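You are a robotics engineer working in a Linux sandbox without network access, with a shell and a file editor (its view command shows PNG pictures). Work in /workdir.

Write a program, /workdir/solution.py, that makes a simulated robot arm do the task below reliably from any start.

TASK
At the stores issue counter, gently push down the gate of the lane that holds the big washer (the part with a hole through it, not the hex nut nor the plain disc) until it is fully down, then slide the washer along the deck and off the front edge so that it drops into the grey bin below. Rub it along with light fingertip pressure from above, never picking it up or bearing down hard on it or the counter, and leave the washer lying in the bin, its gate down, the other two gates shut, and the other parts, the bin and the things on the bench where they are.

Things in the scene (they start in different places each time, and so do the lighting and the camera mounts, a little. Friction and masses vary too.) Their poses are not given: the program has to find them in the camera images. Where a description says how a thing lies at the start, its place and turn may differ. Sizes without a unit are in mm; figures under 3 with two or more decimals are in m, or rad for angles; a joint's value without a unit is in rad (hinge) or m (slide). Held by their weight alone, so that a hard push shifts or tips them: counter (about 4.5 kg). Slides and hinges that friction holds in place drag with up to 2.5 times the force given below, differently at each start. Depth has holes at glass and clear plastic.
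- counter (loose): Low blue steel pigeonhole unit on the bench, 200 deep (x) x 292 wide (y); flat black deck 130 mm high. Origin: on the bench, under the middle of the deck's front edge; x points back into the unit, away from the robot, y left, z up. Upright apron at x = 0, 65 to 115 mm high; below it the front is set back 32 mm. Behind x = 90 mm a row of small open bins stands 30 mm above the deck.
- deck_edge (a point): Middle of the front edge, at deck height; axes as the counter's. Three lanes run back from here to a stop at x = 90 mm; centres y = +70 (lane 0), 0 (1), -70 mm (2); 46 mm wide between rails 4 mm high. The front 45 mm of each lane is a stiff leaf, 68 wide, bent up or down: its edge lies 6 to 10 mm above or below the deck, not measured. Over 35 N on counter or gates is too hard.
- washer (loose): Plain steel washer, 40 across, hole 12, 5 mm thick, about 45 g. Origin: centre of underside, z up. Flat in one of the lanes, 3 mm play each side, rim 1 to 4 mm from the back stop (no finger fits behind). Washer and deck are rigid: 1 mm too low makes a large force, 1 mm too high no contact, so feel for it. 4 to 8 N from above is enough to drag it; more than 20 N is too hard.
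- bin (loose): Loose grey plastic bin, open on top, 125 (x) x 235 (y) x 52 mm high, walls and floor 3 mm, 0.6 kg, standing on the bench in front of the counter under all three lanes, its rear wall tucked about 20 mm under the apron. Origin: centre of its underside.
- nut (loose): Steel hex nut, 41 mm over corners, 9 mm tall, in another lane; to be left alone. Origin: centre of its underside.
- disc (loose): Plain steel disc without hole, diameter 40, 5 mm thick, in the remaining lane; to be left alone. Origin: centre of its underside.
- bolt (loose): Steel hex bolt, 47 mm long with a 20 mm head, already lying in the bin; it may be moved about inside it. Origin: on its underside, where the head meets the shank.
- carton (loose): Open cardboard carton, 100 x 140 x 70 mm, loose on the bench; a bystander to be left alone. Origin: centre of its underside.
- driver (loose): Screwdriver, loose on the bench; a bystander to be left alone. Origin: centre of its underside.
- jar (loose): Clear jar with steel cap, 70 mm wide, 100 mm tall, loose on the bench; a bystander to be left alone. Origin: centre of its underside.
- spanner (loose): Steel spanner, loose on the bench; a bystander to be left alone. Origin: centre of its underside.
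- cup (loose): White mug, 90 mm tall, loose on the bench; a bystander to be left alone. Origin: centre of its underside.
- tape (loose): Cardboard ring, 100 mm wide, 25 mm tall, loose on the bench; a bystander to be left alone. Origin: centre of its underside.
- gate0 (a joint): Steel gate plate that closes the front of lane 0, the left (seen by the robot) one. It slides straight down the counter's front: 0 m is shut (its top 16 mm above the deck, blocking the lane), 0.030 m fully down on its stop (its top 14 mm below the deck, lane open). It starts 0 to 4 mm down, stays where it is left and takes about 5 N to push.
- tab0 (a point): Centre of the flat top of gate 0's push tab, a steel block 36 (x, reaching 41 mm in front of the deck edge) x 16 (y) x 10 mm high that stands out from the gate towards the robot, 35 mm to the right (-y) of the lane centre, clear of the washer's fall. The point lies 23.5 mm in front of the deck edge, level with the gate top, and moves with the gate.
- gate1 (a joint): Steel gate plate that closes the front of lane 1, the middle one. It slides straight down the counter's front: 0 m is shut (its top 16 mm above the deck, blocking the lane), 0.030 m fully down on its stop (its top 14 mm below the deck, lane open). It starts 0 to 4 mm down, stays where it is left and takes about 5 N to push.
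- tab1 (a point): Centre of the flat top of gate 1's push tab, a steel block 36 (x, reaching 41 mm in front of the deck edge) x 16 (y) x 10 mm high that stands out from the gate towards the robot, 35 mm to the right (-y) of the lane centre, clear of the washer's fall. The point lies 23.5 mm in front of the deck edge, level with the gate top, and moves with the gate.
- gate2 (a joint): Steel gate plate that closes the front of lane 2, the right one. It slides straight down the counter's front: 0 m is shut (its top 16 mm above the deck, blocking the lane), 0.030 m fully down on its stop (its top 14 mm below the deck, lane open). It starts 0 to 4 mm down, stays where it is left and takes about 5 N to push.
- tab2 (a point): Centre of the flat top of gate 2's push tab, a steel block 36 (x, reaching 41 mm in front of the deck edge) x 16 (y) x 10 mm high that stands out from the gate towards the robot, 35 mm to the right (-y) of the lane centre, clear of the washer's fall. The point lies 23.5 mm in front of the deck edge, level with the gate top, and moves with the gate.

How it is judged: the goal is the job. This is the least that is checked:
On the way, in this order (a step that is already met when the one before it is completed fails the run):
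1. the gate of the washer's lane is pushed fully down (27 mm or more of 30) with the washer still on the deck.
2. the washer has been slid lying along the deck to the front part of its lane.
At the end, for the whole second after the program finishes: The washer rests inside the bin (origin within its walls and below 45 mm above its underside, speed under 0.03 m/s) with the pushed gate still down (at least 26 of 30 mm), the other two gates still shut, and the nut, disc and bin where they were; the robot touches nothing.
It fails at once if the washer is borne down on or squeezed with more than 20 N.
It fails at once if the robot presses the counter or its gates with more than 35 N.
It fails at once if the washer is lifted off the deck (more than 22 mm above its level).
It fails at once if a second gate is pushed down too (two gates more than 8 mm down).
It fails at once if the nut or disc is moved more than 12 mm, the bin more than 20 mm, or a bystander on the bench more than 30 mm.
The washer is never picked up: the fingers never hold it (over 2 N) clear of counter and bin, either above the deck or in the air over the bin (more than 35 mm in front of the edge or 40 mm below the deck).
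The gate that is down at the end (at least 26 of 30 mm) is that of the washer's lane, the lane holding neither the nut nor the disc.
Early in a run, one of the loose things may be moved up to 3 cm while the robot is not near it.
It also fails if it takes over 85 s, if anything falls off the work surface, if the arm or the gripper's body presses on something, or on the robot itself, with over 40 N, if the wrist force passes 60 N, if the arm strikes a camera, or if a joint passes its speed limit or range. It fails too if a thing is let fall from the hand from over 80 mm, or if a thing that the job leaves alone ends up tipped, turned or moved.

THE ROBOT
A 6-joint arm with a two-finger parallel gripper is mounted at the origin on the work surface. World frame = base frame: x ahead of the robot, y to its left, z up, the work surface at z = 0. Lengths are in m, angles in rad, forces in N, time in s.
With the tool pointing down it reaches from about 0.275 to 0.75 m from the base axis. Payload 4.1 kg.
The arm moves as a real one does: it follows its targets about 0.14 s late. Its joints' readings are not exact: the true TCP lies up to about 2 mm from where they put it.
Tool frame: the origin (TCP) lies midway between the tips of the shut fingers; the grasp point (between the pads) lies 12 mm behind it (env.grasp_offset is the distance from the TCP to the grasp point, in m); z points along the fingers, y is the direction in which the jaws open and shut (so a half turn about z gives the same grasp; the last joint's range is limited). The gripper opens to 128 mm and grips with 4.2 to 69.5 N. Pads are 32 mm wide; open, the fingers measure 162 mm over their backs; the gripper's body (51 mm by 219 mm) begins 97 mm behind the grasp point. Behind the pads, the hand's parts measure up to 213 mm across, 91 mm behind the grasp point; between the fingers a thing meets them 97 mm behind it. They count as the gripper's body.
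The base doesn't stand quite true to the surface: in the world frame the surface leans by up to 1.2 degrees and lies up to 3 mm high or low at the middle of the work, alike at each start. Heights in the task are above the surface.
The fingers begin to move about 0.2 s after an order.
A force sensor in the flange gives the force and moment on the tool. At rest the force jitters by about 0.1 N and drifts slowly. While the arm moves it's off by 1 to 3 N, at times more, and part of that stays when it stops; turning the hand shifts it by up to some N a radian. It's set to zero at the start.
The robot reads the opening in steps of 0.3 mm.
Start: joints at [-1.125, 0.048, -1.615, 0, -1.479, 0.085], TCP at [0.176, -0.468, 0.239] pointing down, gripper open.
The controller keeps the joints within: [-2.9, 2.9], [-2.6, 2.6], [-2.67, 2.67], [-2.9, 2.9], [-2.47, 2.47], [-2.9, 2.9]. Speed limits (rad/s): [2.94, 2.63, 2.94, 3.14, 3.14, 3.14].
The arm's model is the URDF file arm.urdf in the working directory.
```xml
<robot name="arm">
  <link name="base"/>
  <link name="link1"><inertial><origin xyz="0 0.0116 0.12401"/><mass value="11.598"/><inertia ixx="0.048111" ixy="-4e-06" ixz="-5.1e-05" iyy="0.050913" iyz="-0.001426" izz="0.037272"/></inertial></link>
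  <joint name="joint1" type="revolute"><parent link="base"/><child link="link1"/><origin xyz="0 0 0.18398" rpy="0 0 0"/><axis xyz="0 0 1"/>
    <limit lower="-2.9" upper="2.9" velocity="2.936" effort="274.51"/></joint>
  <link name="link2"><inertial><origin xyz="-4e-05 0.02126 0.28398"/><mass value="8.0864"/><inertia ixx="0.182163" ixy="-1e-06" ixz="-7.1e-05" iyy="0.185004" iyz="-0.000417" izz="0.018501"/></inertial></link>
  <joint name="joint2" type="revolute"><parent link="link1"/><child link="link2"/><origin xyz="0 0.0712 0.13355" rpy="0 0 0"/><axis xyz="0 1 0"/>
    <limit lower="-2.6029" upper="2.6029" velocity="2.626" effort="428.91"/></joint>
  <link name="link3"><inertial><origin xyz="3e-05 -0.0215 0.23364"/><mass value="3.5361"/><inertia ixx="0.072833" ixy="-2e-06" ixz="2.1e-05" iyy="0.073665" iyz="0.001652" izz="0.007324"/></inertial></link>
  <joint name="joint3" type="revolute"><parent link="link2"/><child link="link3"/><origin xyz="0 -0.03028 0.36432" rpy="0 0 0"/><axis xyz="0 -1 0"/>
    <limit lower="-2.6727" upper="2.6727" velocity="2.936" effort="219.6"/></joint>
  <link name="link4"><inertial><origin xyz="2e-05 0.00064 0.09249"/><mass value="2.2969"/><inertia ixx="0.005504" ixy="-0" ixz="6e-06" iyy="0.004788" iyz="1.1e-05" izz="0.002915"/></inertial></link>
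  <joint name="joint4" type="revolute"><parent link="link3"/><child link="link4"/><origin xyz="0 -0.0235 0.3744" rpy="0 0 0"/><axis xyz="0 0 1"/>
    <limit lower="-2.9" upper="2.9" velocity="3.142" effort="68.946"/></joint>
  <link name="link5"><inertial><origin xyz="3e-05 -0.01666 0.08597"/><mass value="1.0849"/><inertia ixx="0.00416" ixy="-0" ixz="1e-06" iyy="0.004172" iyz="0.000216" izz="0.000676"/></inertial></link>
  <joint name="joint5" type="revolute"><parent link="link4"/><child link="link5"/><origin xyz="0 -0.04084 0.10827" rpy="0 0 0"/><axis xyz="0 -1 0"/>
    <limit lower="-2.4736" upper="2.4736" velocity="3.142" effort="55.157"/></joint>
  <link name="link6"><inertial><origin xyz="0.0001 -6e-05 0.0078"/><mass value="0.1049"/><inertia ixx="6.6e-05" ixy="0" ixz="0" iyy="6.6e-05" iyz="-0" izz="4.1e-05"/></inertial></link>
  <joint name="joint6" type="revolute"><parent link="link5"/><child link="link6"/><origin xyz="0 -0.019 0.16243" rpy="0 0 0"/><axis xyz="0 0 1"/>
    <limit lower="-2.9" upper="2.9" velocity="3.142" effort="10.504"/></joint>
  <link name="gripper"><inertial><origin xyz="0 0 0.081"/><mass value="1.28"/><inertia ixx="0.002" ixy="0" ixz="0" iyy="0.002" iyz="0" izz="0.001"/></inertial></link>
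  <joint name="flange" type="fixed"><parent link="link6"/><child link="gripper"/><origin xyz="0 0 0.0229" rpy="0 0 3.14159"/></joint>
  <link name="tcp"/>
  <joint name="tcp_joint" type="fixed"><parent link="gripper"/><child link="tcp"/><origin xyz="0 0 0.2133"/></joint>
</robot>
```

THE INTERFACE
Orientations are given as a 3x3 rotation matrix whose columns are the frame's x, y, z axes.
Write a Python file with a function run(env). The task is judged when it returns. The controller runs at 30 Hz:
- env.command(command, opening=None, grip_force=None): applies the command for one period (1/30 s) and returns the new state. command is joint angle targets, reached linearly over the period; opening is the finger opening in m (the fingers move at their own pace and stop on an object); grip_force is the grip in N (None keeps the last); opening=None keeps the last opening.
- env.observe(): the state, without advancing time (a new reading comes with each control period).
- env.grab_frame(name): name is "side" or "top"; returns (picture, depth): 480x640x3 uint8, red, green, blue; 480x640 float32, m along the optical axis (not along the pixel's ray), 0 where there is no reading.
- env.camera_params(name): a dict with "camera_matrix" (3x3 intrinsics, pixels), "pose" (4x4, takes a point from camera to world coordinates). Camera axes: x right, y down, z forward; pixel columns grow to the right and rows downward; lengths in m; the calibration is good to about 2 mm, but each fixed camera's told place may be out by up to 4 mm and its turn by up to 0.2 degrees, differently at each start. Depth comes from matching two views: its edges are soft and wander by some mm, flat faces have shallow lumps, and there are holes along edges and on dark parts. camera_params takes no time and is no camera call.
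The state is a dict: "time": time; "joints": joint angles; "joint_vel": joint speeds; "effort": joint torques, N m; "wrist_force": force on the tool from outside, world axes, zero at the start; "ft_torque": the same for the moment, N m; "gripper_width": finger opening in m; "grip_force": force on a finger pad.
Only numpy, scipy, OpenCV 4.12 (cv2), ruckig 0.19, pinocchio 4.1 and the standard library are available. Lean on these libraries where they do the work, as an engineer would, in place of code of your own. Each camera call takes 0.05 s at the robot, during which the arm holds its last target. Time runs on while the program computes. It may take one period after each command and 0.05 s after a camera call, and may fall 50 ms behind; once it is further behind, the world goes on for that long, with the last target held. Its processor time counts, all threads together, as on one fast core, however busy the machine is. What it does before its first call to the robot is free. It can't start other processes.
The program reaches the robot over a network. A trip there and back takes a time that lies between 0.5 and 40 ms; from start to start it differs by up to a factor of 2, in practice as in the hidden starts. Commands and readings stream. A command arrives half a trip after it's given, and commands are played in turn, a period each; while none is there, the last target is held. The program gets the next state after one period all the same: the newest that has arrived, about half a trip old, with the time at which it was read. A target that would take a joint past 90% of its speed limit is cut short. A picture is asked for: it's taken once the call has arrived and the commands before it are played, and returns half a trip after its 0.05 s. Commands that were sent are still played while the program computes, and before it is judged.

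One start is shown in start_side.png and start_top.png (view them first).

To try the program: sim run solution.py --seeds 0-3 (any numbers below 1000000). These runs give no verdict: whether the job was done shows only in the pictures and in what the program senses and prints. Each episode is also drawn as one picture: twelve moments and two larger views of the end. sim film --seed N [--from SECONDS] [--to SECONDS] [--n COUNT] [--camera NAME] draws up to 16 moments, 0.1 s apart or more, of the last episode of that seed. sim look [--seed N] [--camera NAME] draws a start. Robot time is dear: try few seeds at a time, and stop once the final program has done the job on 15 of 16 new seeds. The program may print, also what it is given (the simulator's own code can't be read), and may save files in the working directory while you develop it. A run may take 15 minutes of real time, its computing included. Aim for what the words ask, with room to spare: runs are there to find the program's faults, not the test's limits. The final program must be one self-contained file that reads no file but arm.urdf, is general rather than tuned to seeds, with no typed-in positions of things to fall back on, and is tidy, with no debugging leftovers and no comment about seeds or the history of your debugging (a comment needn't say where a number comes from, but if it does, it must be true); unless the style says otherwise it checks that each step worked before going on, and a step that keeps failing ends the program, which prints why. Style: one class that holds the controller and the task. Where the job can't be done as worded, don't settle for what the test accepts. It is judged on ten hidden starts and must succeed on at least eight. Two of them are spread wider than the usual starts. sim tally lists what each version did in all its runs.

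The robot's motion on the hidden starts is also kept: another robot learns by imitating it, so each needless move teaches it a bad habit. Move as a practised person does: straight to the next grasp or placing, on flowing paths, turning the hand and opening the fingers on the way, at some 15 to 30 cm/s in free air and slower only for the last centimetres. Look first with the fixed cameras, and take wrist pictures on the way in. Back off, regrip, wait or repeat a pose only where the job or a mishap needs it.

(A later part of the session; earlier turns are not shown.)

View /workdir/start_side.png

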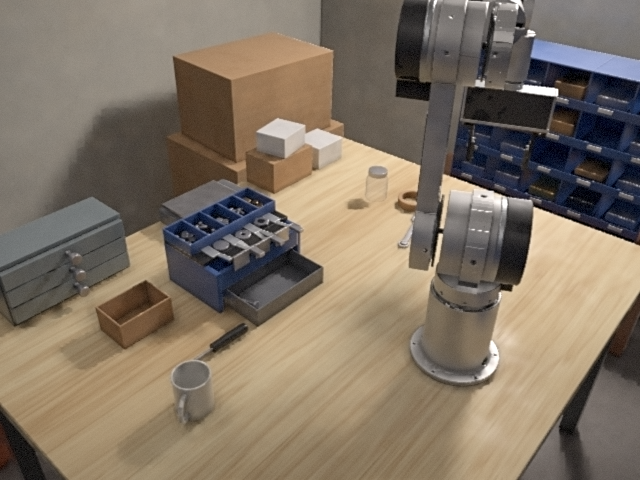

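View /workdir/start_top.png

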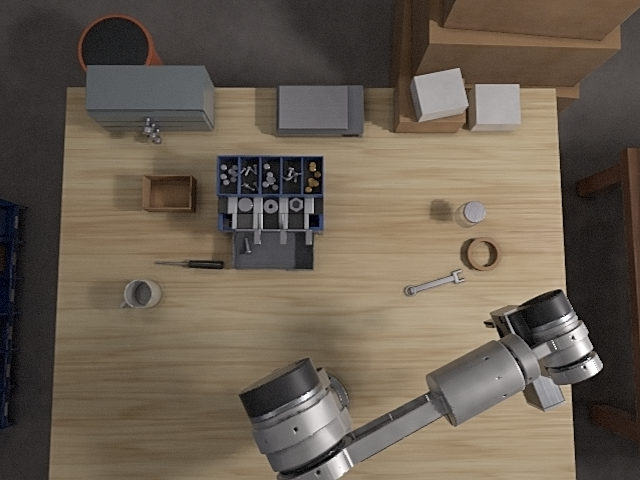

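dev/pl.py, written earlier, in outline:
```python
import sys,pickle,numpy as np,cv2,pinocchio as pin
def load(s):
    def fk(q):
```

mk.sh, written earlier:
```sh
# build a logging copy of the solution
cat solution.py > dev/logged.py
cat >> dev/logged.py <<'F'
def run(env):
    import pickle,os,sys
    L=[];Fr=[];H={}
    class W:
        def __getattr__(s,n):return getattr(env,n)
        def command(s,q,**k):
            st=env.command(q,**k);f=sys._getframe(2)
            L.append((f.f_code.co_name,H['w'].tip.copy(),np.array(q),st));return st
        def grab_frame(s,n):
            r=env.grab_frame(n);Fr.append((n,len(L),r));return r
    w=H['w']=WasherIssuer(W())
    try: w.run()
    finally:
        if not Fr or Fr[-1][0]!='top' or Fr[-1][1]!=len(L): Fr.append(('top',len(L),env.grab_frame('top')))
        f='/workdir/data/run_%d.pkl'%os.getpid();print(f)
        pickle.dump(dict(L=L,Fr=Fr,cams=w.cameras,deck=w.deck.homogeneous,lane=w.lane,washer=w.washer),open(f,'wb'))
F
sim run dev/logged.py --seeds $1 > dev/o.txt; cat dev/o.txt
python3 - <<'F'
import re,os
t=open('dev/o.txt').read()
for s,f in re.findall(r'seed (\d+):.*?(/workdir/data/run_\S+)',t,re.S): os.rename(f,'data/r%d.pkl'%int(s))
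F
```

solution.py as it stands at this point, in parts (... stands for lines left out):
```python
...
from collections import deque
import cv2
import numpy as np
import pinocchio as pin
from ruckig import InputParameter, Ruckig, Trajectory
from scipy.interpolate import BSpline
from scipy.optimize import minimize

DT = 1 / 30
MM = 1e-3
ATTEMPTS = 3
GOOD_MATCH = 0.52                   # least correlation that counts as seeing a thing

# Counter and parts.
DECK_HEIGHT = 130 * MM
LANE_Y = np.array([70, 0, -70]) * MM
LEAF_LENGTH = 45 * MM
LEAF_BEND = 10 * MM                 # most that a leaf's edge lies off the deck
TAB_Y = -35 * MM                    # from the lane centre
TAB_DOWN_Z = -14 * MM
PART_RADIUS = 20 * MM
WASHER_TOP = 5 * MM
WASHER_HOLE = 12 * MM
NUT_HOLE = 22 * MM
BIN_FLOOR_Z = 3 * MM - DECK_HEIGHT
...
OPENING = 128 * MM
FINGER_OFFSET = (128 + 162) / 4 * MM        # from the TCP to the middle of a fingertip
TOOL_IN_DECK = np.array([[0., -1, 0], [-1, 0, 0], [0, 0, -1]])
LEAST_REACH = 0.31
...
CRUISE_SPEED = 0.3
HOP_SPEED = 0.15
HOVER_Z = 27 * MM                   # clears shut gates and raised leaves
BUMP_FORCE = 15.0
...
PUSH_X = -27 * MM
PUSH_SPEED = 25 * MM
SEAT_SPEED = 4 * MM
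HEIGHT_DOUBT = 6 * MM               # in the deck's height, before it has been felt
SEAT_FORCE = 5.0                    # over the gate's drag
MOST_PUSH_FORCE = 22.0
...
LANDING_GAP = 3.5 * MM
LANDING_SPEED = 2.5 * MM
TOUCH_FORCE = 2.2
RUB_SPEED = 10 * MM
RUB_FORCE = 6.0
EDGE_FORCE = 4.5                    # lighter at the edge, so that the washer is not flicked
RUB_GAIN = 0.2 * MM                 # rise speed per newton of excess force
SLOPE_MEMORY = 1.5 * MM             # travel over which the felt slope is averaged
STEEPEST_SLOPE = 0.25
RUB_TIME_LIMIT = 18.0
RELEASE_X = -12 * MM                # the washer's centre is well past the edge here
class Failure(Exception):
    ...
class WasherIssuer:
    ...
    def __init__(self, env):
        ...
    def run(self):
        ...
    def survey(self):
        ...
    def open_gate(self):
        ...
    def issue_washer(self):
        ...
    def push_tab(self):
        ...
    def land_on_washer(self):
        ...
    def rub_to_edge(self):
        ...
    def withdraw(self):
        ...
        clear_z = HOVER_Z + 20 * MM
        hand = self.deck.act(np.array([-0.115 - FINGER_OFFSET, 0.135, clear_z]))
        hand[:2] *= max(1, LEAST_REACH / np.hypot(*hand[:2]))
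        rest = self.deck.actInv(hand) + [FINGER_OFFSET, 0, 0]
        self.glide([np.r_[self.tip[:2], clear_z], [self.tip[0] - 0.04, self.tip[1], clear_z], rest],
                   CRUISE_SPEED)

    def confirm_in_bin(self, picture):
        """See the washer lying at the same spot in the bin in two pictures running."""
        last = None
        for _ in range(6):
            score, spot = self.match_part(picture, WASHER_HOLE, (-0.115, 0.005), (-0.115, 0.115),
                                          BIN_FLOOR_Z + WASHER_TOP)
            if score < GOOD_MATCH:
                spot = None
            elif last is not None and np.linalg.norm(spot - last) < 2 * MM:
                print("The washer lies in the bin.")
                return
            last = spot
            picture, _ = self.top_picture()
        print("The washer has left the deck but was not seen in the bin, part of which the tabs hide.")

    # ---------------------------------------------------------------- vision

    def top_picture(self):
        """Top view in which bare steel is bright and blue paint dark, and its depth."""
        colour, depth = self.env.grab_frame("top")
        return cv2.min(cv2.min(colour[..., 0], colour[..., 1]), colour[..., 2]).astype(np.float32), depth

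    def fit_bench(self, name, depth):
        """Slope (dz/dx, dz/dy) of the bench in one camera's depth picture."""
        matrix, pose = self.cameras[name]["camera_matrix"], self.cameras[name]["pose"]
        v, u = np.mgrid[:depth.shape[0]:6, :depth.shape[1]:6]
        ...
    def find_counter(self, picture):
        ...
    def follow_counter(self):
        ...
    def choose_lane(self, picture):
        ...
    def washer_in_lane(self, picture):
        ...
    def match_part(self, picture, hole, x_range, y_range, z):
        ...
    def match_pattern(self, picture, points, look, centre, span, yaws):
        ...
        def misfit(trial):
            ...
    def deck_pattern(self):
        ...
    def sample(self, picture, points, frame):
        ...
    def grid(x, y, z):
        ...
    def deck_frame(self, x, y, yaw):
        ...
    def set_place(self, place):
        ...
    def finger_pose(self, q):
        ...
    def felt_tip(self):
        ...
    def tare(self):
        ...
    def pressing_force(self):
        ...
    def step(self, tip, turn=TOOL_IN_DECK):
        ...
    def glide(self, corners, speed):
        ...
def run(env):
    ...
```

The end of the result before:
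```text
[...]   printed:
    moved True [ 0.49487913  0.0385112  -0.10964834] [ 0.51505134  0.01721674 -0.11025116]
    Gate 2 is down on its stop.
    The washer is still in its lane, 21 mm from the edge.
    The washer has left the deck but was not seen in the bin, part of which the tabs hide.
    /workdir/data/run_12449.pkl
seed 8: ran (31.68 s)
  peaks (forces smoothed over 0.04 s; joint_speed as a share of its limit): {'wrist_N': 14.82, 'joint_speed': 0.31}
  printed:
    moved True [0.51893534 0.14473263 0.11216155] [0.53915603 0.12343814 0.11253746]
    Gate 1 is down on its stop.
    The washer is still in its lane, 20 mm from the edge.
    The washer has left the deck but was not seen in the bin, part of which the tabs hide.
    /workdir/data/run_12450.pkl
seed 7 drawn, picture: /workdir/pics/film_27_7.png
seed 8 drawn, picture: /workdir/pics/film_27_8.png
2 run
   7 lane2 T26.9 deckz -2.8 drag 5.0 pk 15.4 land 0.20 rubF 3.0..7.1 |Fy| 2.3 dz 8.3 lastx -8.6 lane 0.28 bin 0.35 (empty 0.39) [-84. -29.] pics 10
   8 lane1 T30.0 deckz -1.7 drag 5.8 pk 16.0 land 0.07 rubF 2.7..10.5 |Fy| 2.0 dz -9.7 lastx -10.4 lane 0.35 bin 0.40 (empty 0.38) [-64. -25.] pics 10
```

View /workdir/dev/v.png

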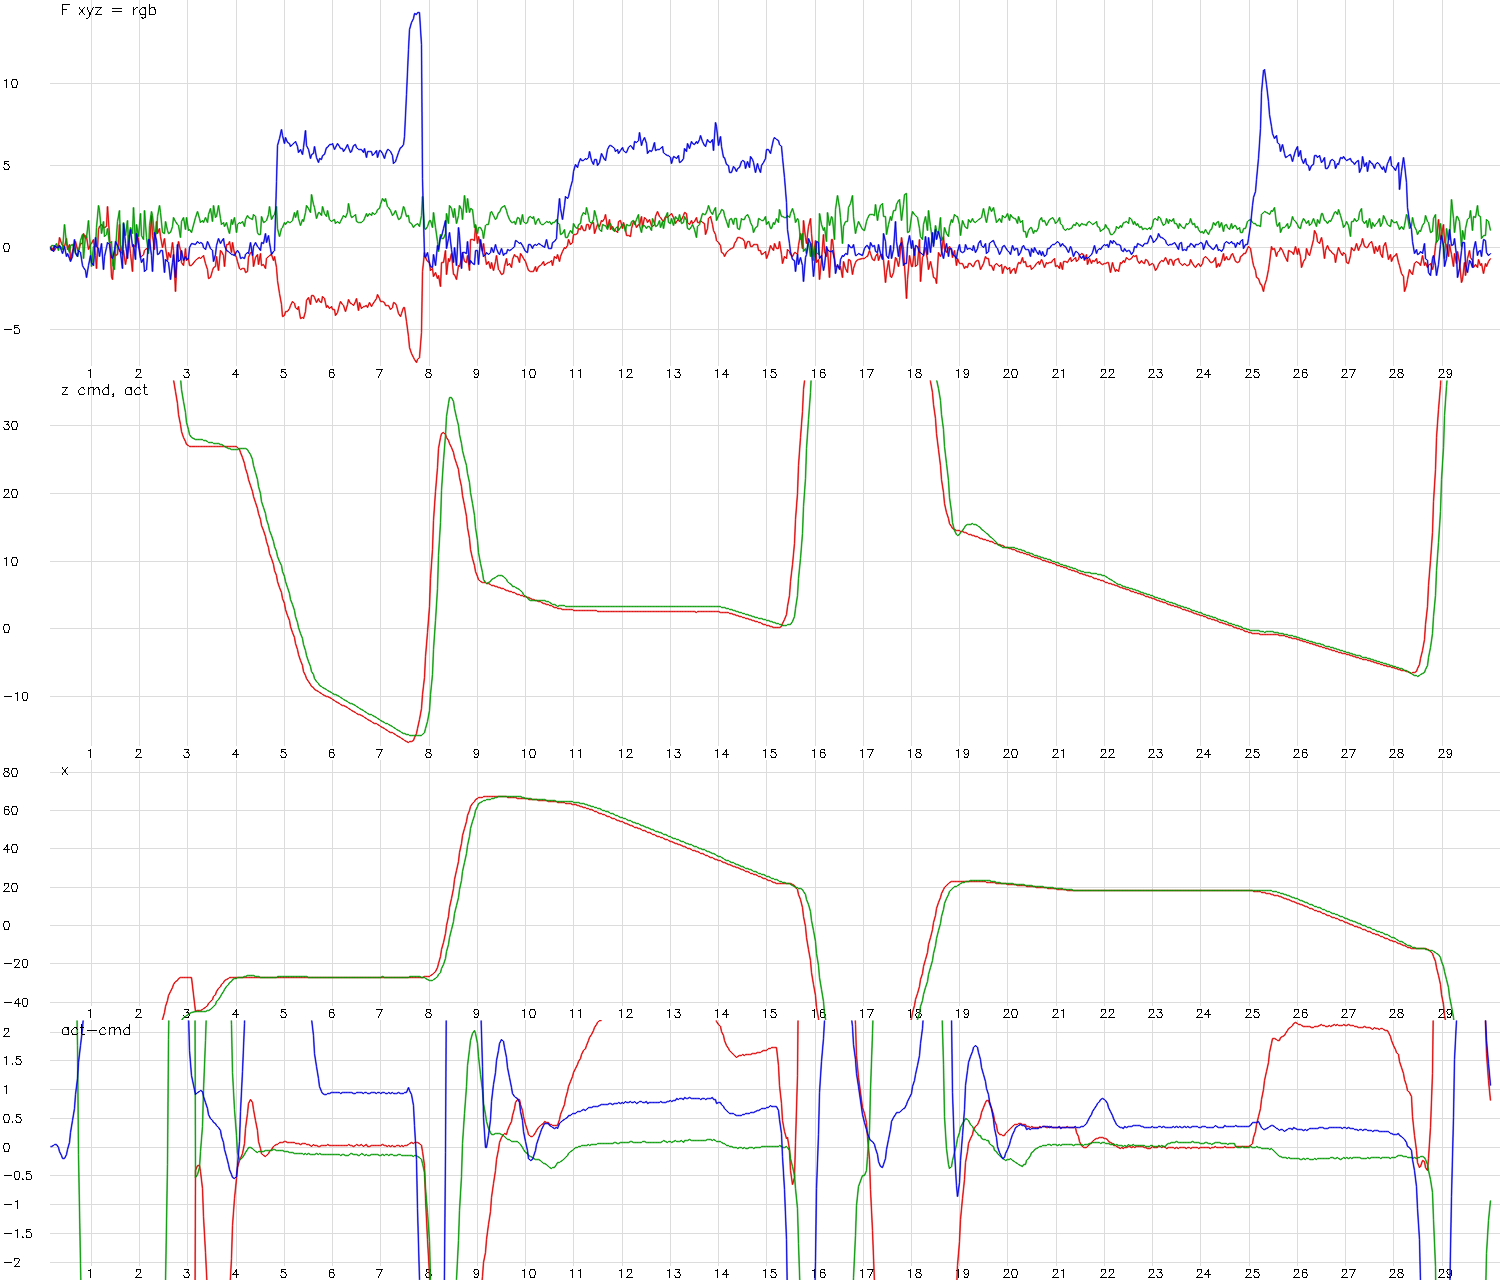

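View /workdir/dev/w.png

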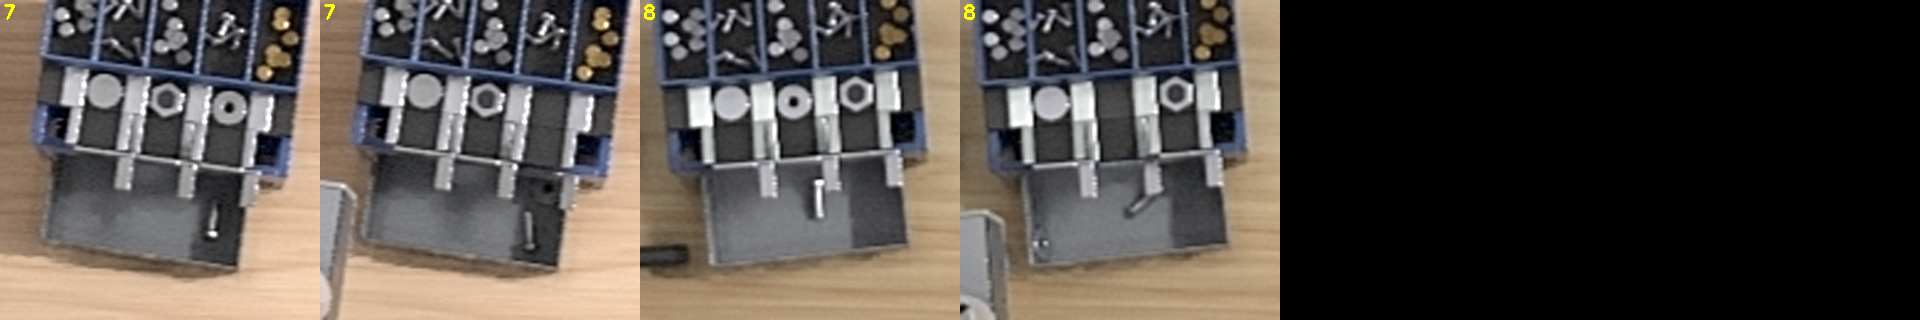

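```bash
cd /workdir; cat > dev/df.py <<'E'
import sys,numpy as np,cv2;sys.path.insert(0,'dev');from pl import *
class E:
    def __init__(s,d):s.d=d
    def observe(s):return dict(joints=np.zeros(6),wrist_force=np.zeros(3))
    def camera_params(s,n):return s.d['cams'][n]
rows=[]
for s in sys.argv[1:]:
    d=load(s);w=S.WasherIssuer(E(d));w.deck=pin.SE3(d['deck'])
    pts=w.grid(np.arange(-100,3,3)*1e-3,np.arange(-111,112,3)*1e-3,-.115)
    v=[w.sample(x[2][0].min(2).astype('f'),pts,w.deck) for x in d['Fr'] if x[0]=='top' and x[1]==len(d['L'])][:7]
    print(s,[round(float(abs(cv2.GaussianBlur(b-a-np.median(b-a),(0,0),1.5)).max()),1) for a,b in zip(v,v[1:])])
    v+=[v[0]*0]*(7-len(v));rows.append(np.hstack([cv2.resize(x[::-1,::-1],None,fx=3.5,fy=3.5,interpolation=cv2.INTER_CUBIC) for x in v]))
cv2.imwrite('dev/w.png',cv2.convertScaleAbs(np.vstack(rows),alpha=1.8))
E
python3 dev/df.py 1 2 3 4 5 6 7 8
```

View /workdir/dev/w.png

```text
1 [3.0]
2 [33.1]
3 [2.1]
4 [2.2, 2.0, 2.2, 2.3, 3.4, 3.2]
5 [2.9]
6 [3.7]
7 [1.9, 2.2, 1.8, 2.4, 2.4, 2.6]
8 [16.9, 2.3, 2.4, 2.1, 2.4, 2.2]
```

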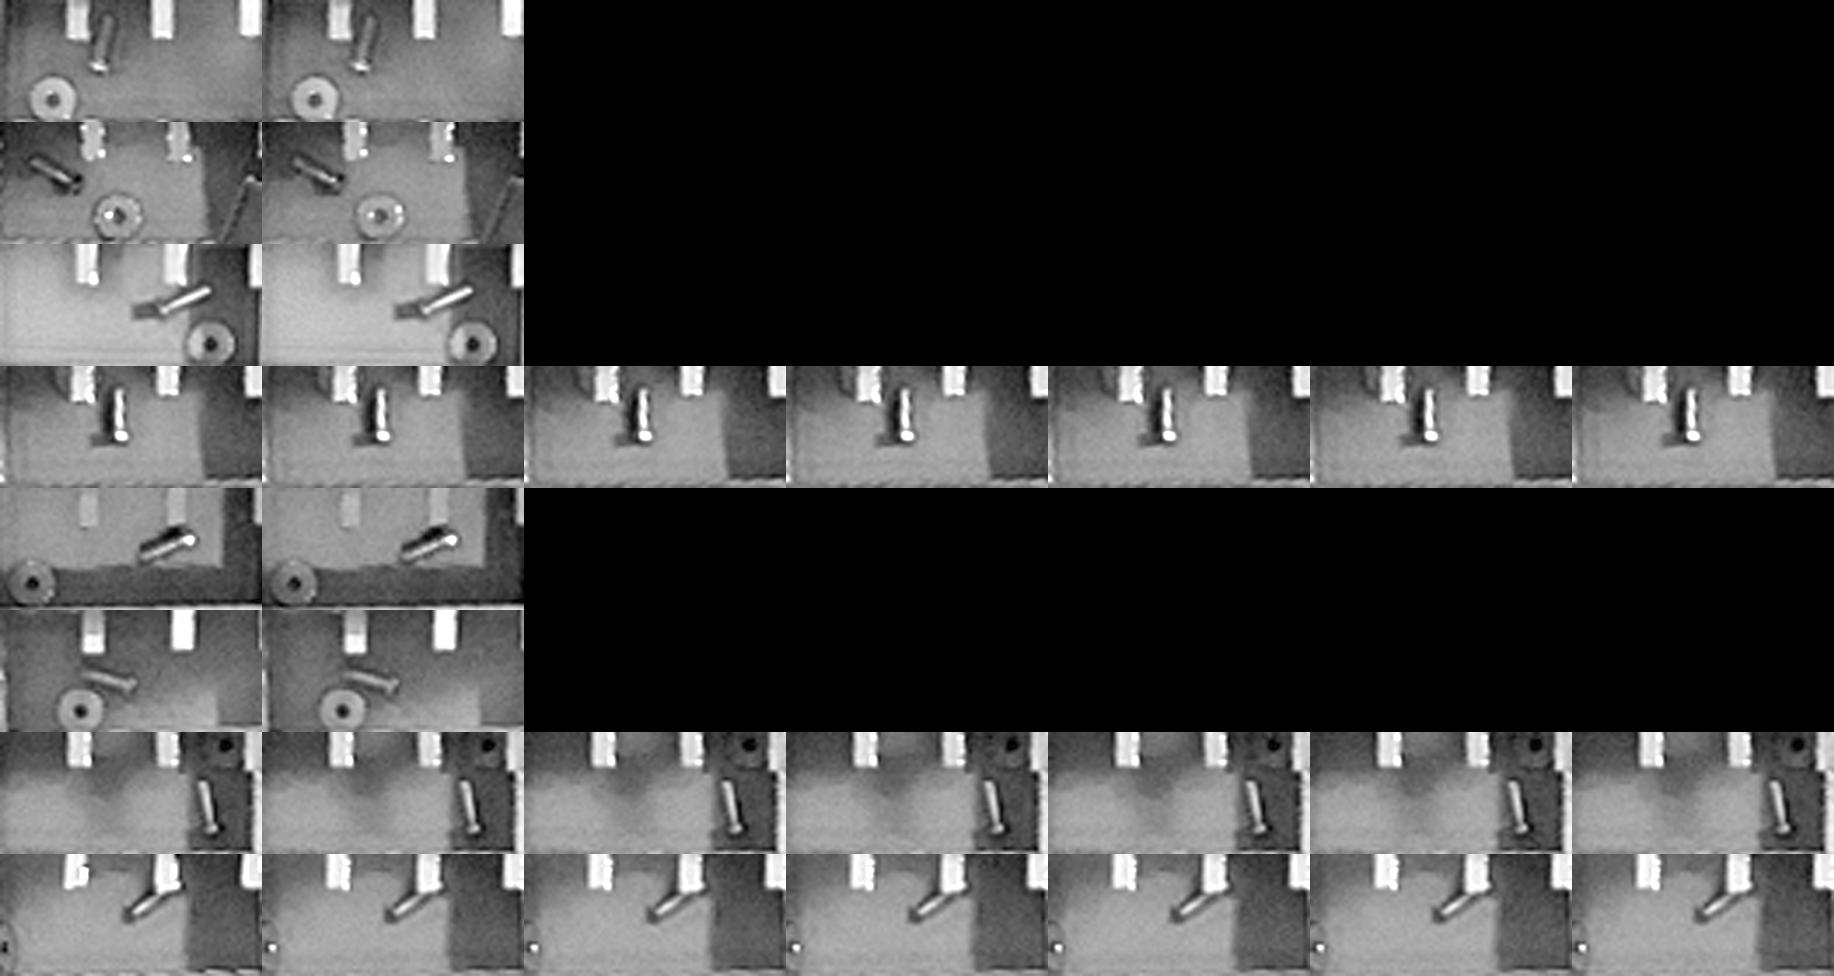

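```bash
cd /workdir; python3 - <<'E'
s=open('solution.py').read()
def rep(a,b):
    global s
    assert s.count(a)==1,a
    s=s.replace(a,b)
a=s.index("    def confirm_in_bin");b=s.index("    # ---------------------------------------------------------------- vision")
s=s[:a]+'''    def confirm_in_bin(self, picture):
        """Wait until nothing stirs in the bin, and say whether the washer can be seen there."""
        floor = self.grid(np.arange(-102, 3, 3) * MM, np.arange(-114, 115, 3) * MM, BIN_FLOOR_Z)
        deadline = self.state["time"] + SETTLE_TIME_LIMIT
        while True:
            for _ in range(4):
                self.step(self.tip)
            before, picture = picture, self.top_picture()[0]
            change = self.sample(picture - before, floor, self.deck)
            if np.abs(cv2.GaussianBlur(change - np.median(change), (0, 0), 1.5)).max() < STILL_CHANGE:
                break
            if self.state["time"] > deadline:
                raise Failure("the washer has left the deck, but the bin's contents did not come to rest")
        score, _ = self.match_part(picture, WASHER_HOLE, (-0.115, 0.005), (-0.115, 0.115),
                                   BIN_FLOOR_Z + WASHER_TOP)
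        if score > GOOD_MATCH:
            print("The washer lies in the bin.")
        else:
            print("The washer has left the deck, but the camera cannot make it out in the bin.")

'''+s[b:]
rep("GOOD_MATCH = 0.52                   # least correlation that counts as seeing a thing\n","")
rep("# Hand.\n","""# Looking.
GOOD_MATCH = 0.52                   # least correlation that counts as seeing a thing
STILL_CHANGE = 7.0                  # grey levels by which a still scene may change
SETTLE_TIME_LIMIT = 5.0

# Hand.
""")
open('solution.py','w').write(s)
E
sed -n 1,240p solution.py; bash dev/mk.sh 100-105 | grep -v -e drawn -e pkl; python3 dev/sum.py 100 101 102 103 104 105
```

View /workdir/dev/w.png

```text
"""Open the washer's gate at the issue counter and rub the washer into the bin.

The hand stays open with its jaws along the lanes, and only the far finger does
the work: its tip is thin enough to sit on the washer well clear of the back
stop, while the near finger hangs free in front of the counter.

The top camera gives places and touch gives heights. Positions are those of the
working fingertip in the deck frame (origin at the middle of the deck's front
edge, x back, y left, z up), in metres.
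"""
from collections import deque

import cv2
import numpy as np
import pinocchio as pin
from ruckig import InputParameter, Ruckig, Trajectory
from scipy.interpolate import BSpline
from scipy.optimize import minimize

DT = 1 / 30
MM = 1e-3
ATTEMPTS = 3

# Counter and parts.
DECK_HEIGHT = 130 * MM
LANE_Y = np.array([70, 0, -70]) * MM
LEAF_LENGTH = 45 * MM
LEAF_BEND = 10 * MM                 # most that a leaf's edge lies off the deck
TAB_Y = -35 * MM                    # from the lane centre
TAB_DOWN_Z = -14 * MM
PART_RADIUS = 20 * MM
WASHER_TOP = 5 * MM
WASHER_HOLE = 12 * MM
NUT_HOLE = 22 * MM
BIN_FLOOR_Z = 3 * MM - DECK_HEIGHT

# Looking.
GOOD_MATCH = 0.52                   # least correlation that counts as seeing a thing
STILL_CHANGE = 7.0                  # grey levels by which a still scene may change
SETTLE_TIME_LIMIT = 5.0

# Hand.
OPENING = 128 * MM
FINGER_OFFSET = (128 + 162) / 4 * MM        # from the TCP to the middle of a fingertip
TOOL_IN_DECK = np.array([[0., -1, 0], [-1, 0, 0], [0, 0, -1]])
LEAST_REACH = 0.31

# Free motion.
CRUISE_SPEED = 0.3
HOP_SPEED = 0.15
HOVER_Z = 27 * MM                   # clears shut gates and raised leaves
BUMP_FORCE = 15.0

# Pushing the gate.
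PUSH_X = -27 * MM
PUSH_SPEED = 25 * MM
SEAT_SPEED = 4 * MM
HEIGHT_DOUBT = 6 * MM               # in the deck's height, before it has been felt
SEAT_FORCE = 5.0                    # over the gate's drag
MOST_PUSH_FORCE = 22.0

# Rubbing the washer.
LANDING_GAP = 3.5 * MM
LANDING_SPEED = 2.5 * MM
TOUCH_FORCE = 2.2
RUB_SPEED = 10 * MM
RUB_FORCE = 6.0
EDGE_FORCE = 4.5                    # lighter at the edge, so that the washer is not flicked
RUB_GAIN = 0.2 * MM                 # rise speed per newton of excess force
SLOPE_MEMORY = 1.5 * MM             # travel over which the felt slope is averaged
STEEPEST_SLOPE = 0.25
RUB_TIME_LIMIT = 18.0
RELEASE_X = -12 * MM                # the washer's centre is well past the edge here


class Failure(Exception):
    """The job cannot go on; the message says why."""


class WasherIssuer:
    """Perception, arm control and the steps of the job."""

    def __init__(self, env):
        self.model = pin.buildModelFromUrdf("arm.urdf")
        self.data = self.model.createData()
        self.tcp = self.model.getFrameId("tcp")
        self.deck_points, self.deck_look = self.deck_pattern()
        self.rack_points = self.grid(np.arange(93, 198, 3) * MM, np.arange(-141, 142, 3) * MM, 15 * MM)

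        self.env = env
        self.cameras = {name: env.camera_params(name) for name in ("top", "side")}
        self.state = env.observe()
        self.q = np.array(self.state["joints"])     # last joint target
        self.forces = deque([self.state["wrist_force"]], maxlen=8)
        self.tip = self.turn = None                 # last fingertip target and tool orientation

        self.bench_slope = None
        self.place = self.deck = None               # counter's (x, y, yaw) and the deck frame
        self.rack_look = None                       # first view of the bins behind the lanes
        self.lane = self.washer_x = None
        self.deck_z = None                          # felt height of the deck
        self.zero = 0.0                             # upward force reading with nothing touched

    # ------------------------------------------------------------------ task

    def run(self):
        try:
            self.survey()
            self.open_gate()
            self.issue_washer()
        except Failure as failure:
            print(f"Stopped: {failure}.")

    def survey(self):
        """Find the counter and the washer's lane."""
        picture, depth = self.top_picture()
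        self.bench_slope = (self.fit_bench("top", depth)
                            + self.fit_bench("side", self.env.grab_frame("side")[1])) / 2
        for _ in range(ATTEMPTS):
            if self.find_counter(picture) and self.choose_lane(picture):
                return
            picture, _ = self.top_picture()
        raise Failure("could not make out the counter and the washer's lane")

    def open_gate(self):
        for _ in range(ATTEMPTS):
            over_tab = np.array([PUSH_X, LANE_Y[self.lane] + TAB_Y, HOVER_Z])
            self.glide([np.r_[over_tab[:2], HOVER_Z + 0.045], over_tab], CRUISE_SPEED)
            if self.follow_counter():
                self.glide([over_tab], HOP_SPEED)
            if self.push_tab():
                print(f"Gate {self.lane} is down on its stop.")
                return
            self.withdraw()
            if not self.find_counter(self.top_picture()[0]):
                raise Failure("lost sight of the counter")
        raise Failure("the gate would not go fully down")

    def issue_washer(self):
        for _ in range(ATTEMPTS):
            if self.land_on_washer():
                self.rub_to_edge()
            self.withdraw()
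            picture, _ = self.top_picture()
            self.washer_x = self.washer_in_lane(picture)
            if self.washer_x is None:
                self.confirm_in_bin(picture)
                return
            print(f"The washer is still in its lane, {self.washer_x / MM:.0f} mm from the edge.")
        raise Failure("the washer would not slide off the deck")

    def push_tab(self):
        """Push the tab down until it meets something firm; True if that is at the height of its stop."""
        self.tare()
        highest_stop, lowest_stop = TAB_DOWN_Z + HEIGHT_DOUBT, TAB_DOWN_Z - HEIGHT_DOUBT
        speed, drags = 0.0, deque(maxlen=20)
        while self.tip[2] > lowest_stop - 2 * MM:
            wanted = np.clip(5 * (self.tip[2] - highest_stop + 2 * MM), SEAT_SPEED, PUSH_SPEED)
            speed = min(speed + 0.15 * DT, wanted)
            self.step(self.tip - [0, 0, speed * DT])
            force = self.pressing_force()
            drags.append(force)
            seated = self.tip[2] < highest_stop and force > np.median(drags) + SEAT_FORCE
            if seated or force > MOST_PUSH_FORCE:
                self.deck_z = self.felt_tip()[2] - TAB_DOWN_Z
                return self.deck_z < HEIGHT_DOUBT
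        return False

    def land_on_washer(self):
        """Hop over the gate and feel for the washer's top; True on contact."""
        y, top = LANE_Y[self.lane], self.deck_z + WASHER_TOP
        on_leaf = np.clip(1 - (self.washer_x - PART_RADIUS / 2) / LEAF_LENGTH, 0, 1)
        doubt = LANDING_GAP + on_leaf * LEAF_BEND
        start = np.array([self.washer_x + 3 * MM, y, top + doubt])
        high = max(self.deck_z + HOVER_Z + 5 * MM, self.tip[2])
        self.glide([np.r_[self.tip[:2], high], [PUSH_X + 10 * MM, y, high],
                    start + [-12 * MM, 0, 16 * MM], start], HOP_SPEED)
        self.tare()
        while self.tip[2] > top - doubt:
            # Landing already under way spares the washer the jolt of joints reversing.
            settled = self.tip[2] < start[2] - MM
            forward = settled and self.tip[0] > self.washer_x - 2 * MM
            self.step(self.tip - LANDING_SPEED * DT * np.array([forward, 0, 1]))
            force = self.pressing_force()
            if settled and force > TOUCH_FORCE:
                return True
            self.zero += 0.1 * np.clip(force, -1.0, 1.0)
        return False

    def rub_to_edge(self):
        """Draw the washer past the edge at a light force, following the leaf by feel."""
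        top = self.deck_z + WASHER_TOP
        speed, slope, felt = LANDING_SPEED, 0.0, self.felt_tip()
        deadline = self.state["time"] + RUB_TIME_LIMIT
        while self.tip[0] > RELEASE_X:
            force = self.pressing_force()
            dropped = self.tip[0] < -3 * MM and force < 1.0
            astray = abs(self.tip[2] - top) > LEAF_BEND + 4 * MM
            if dropped or astray or self.state["time"] > deadline:
                return
            excess = force - np.interp(self.tip[0], [0, 15 * MM], [EDGE_FORCE, RUB_FORCE])
            wanted = RUB_SPEED * np.interp(excess, [-5, -2, 2, 7], [0.3, 1, 1, 0])
            speed += np.clip(wanted - speed, -0.04 * DT, 0.01 * DT)
            self.step(self.tip + DT * np.array([-speed, 0, slope * speed + RUB_GAIN * excess]))

            previous, felt = felt, self.felt_tip()
            advance, rise = previous[0] - felt[0], felt[2] - previous[2]
            slope = np.clip(slope + (rise - slope * advance) / SLOPE_MEMORY, -STEEPEST_SLOPE, STEEPEST_SLOPE)

    def withdraw(self):
        """Lift off and draw back to the left of the bin, where the wrist hides least of it."""
        clear_z = HOVER_Z + 20 * MM
        hand = self.deck.act(np.array([-0.115 - FINGER_OFFSET, 0.135, clear_z]))
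        hand[:2] *= max(1, LEAST_REACH / np.hypot(*hand[:2]))
        rest = self.deck.actInv(hand) + [FINGER_OFFSET, 0, 0]
        self.glide([np.r_[self.tip[:2], clear_z], [self.tip[0] - 0.04, self.tip[1], clear_z], rest],
                   CRUISE_SPEED)

    def confirm_in_bin(self, picture):
        """Wait until nothing stirs in the bin, and say whether the washer can be seen there."""
        floor = self.grid(np.arange(-102, 3, 3) * MM, np.arange(-114, 115, 3) * MM, BIN_FLOOR_Z)
        deadline = self.state["time"] + SETTLE_TIME_LIMIT
        while True:
            for _ in range(4):
                self.step(self.tip)
            before, picture = picture, self.top_picture()[0]
            change = self.sample(picture - before, floor, self.deck)
            if np.abs(cv2.GaussianBlur(change - np.median(change), (0, 0), 1.5)).max() < STILL_CHANGE:
                break
            if self.state["time"] > deadline:
                raise Failure("the washer has left the deck, but the bin's contents did not come to rest")
        score, _ = self.match_part(picture, WASHER_HOLE, (-0.115, 0.005), (-0.115, 0.115),
                                   BIN_FLOOR_Z + WASHER_TOP)
        if score > GOOD_MATCH:
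            print("The washer lies in the bin.")
        else:
            print("The washer has left the deck, but the camera cannot make it out in the bin.")

    # ---------------------------------------------------------------- vision

seed 100: ran (20.92 s)
  peaks (forces smoothed over 0.04 s; joint_speed as a share of its limit): {'wrist_N': 20.78, 'joint_speed': 0.4}
  printed:
    Gate 1 is down on its stop.
    The washer lies in the bin.
seed 101: ran (21.26 s)
  peaks (forces smoothed over 0.04 s; joint_speed as a share of its limit): {'wrist_N': 18.5, 'joint_speed': 0.3}
  printed:
    Gate 2 is down on its stop.
    The washer lies in the bin.
seed 102: ran (20.92 s)
  peaks (forces smoothed over 0.04 s; joint_speed as a share of its limit): {'wrist_N': 14.46, 'joint_speed': 0.33}
  printed:
    Gate 1 is down on its stop.
    The washer lies in the bin.
seed 103: ran (21.15 s)
  peaks (forces smoothed over 0.04 s; joint_speed as a share of its limit): {'wrist_N': 17.61, 'joint_speed': 0.28}
  printed:
    Gate 0 is down on its stop.
    The washer lies in the bin.
seed 104: ran (20.49 s)
  peaks (forces smoothed over 0.04 s; joint_speed as a share of its limit): {'wrist_N': 18.76, 'joint_speed': 0.36}
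  printed:
    Gate 1 is down on its stop.
    The washer lies in the bin.
seed 105: ran (21.42 s)
  peaks (forces smoothed over 0.04 s; joint_speed as a share of its limit): {'wrist_N': 18.48, 'joint_speed': 0.31}
  printed:
    Gate 2 is down on its stop.
    The washer lies in the bin.
6 run
 100 lane1 T19.6 deckz -2.8 drag 10.8 pk 22.7 land 0.40 rubF 4.1..6.9 |Fy| 2.1 dz -7.7 lastx -9.8 lane 0.26 bin 0.92 (empty 0.36) [-62.  -7.] pics 4
 101 lane2 T19.9 deckz -2.5 drag 9.6 pk 18.8 land 0.10 rubF 4.0..7.2 |Fy| 1.9 dz 6.2 lastx -11.1 lane 0.33 bin 0.91 (empty 0.37) [-79. -46.] pics 4
 102 lane1 T19.6 deckz -3.0 drag 5.4 pk 14.7 land 0.01 rubF 4.2..6.8 |Fy| 2.2 dz -8.8 lastx -10.4 lane 0.34 bin 0.85 (empty 0.41) [-68.   0.] pics 4
 103 lane0 T19.8 deckz -3.9 drag 8.5 pk 18.0 land 0.17 rubF 5.2..6.9 |Fy| 2.0 dz 6.2 lastx -10.9 lane 0.31 bin 0.64 (empty 0.40) [-74.  71.] pics 4
 104 lane1 T19.1 deckz -3.0 drag 9.7 pk 19.8 land 0.42 rubF 4.3..6.8 |Fy| 2.3 dz -7.6 lastx -5.6 lane 0.29 bin 0.82 (empty 0.48) [-59.  23.] pics 4
 105 lane2 T20.1 deckz -2.0 drag 8.7 pk 17.8 land -0.17 rubF 4.6..7.0 |Fy| 2.1 dz 9.3 lastx -9.8 lane 0.40 bin 0.89 (empty 0.34) [-81. -32.] pics 5
```

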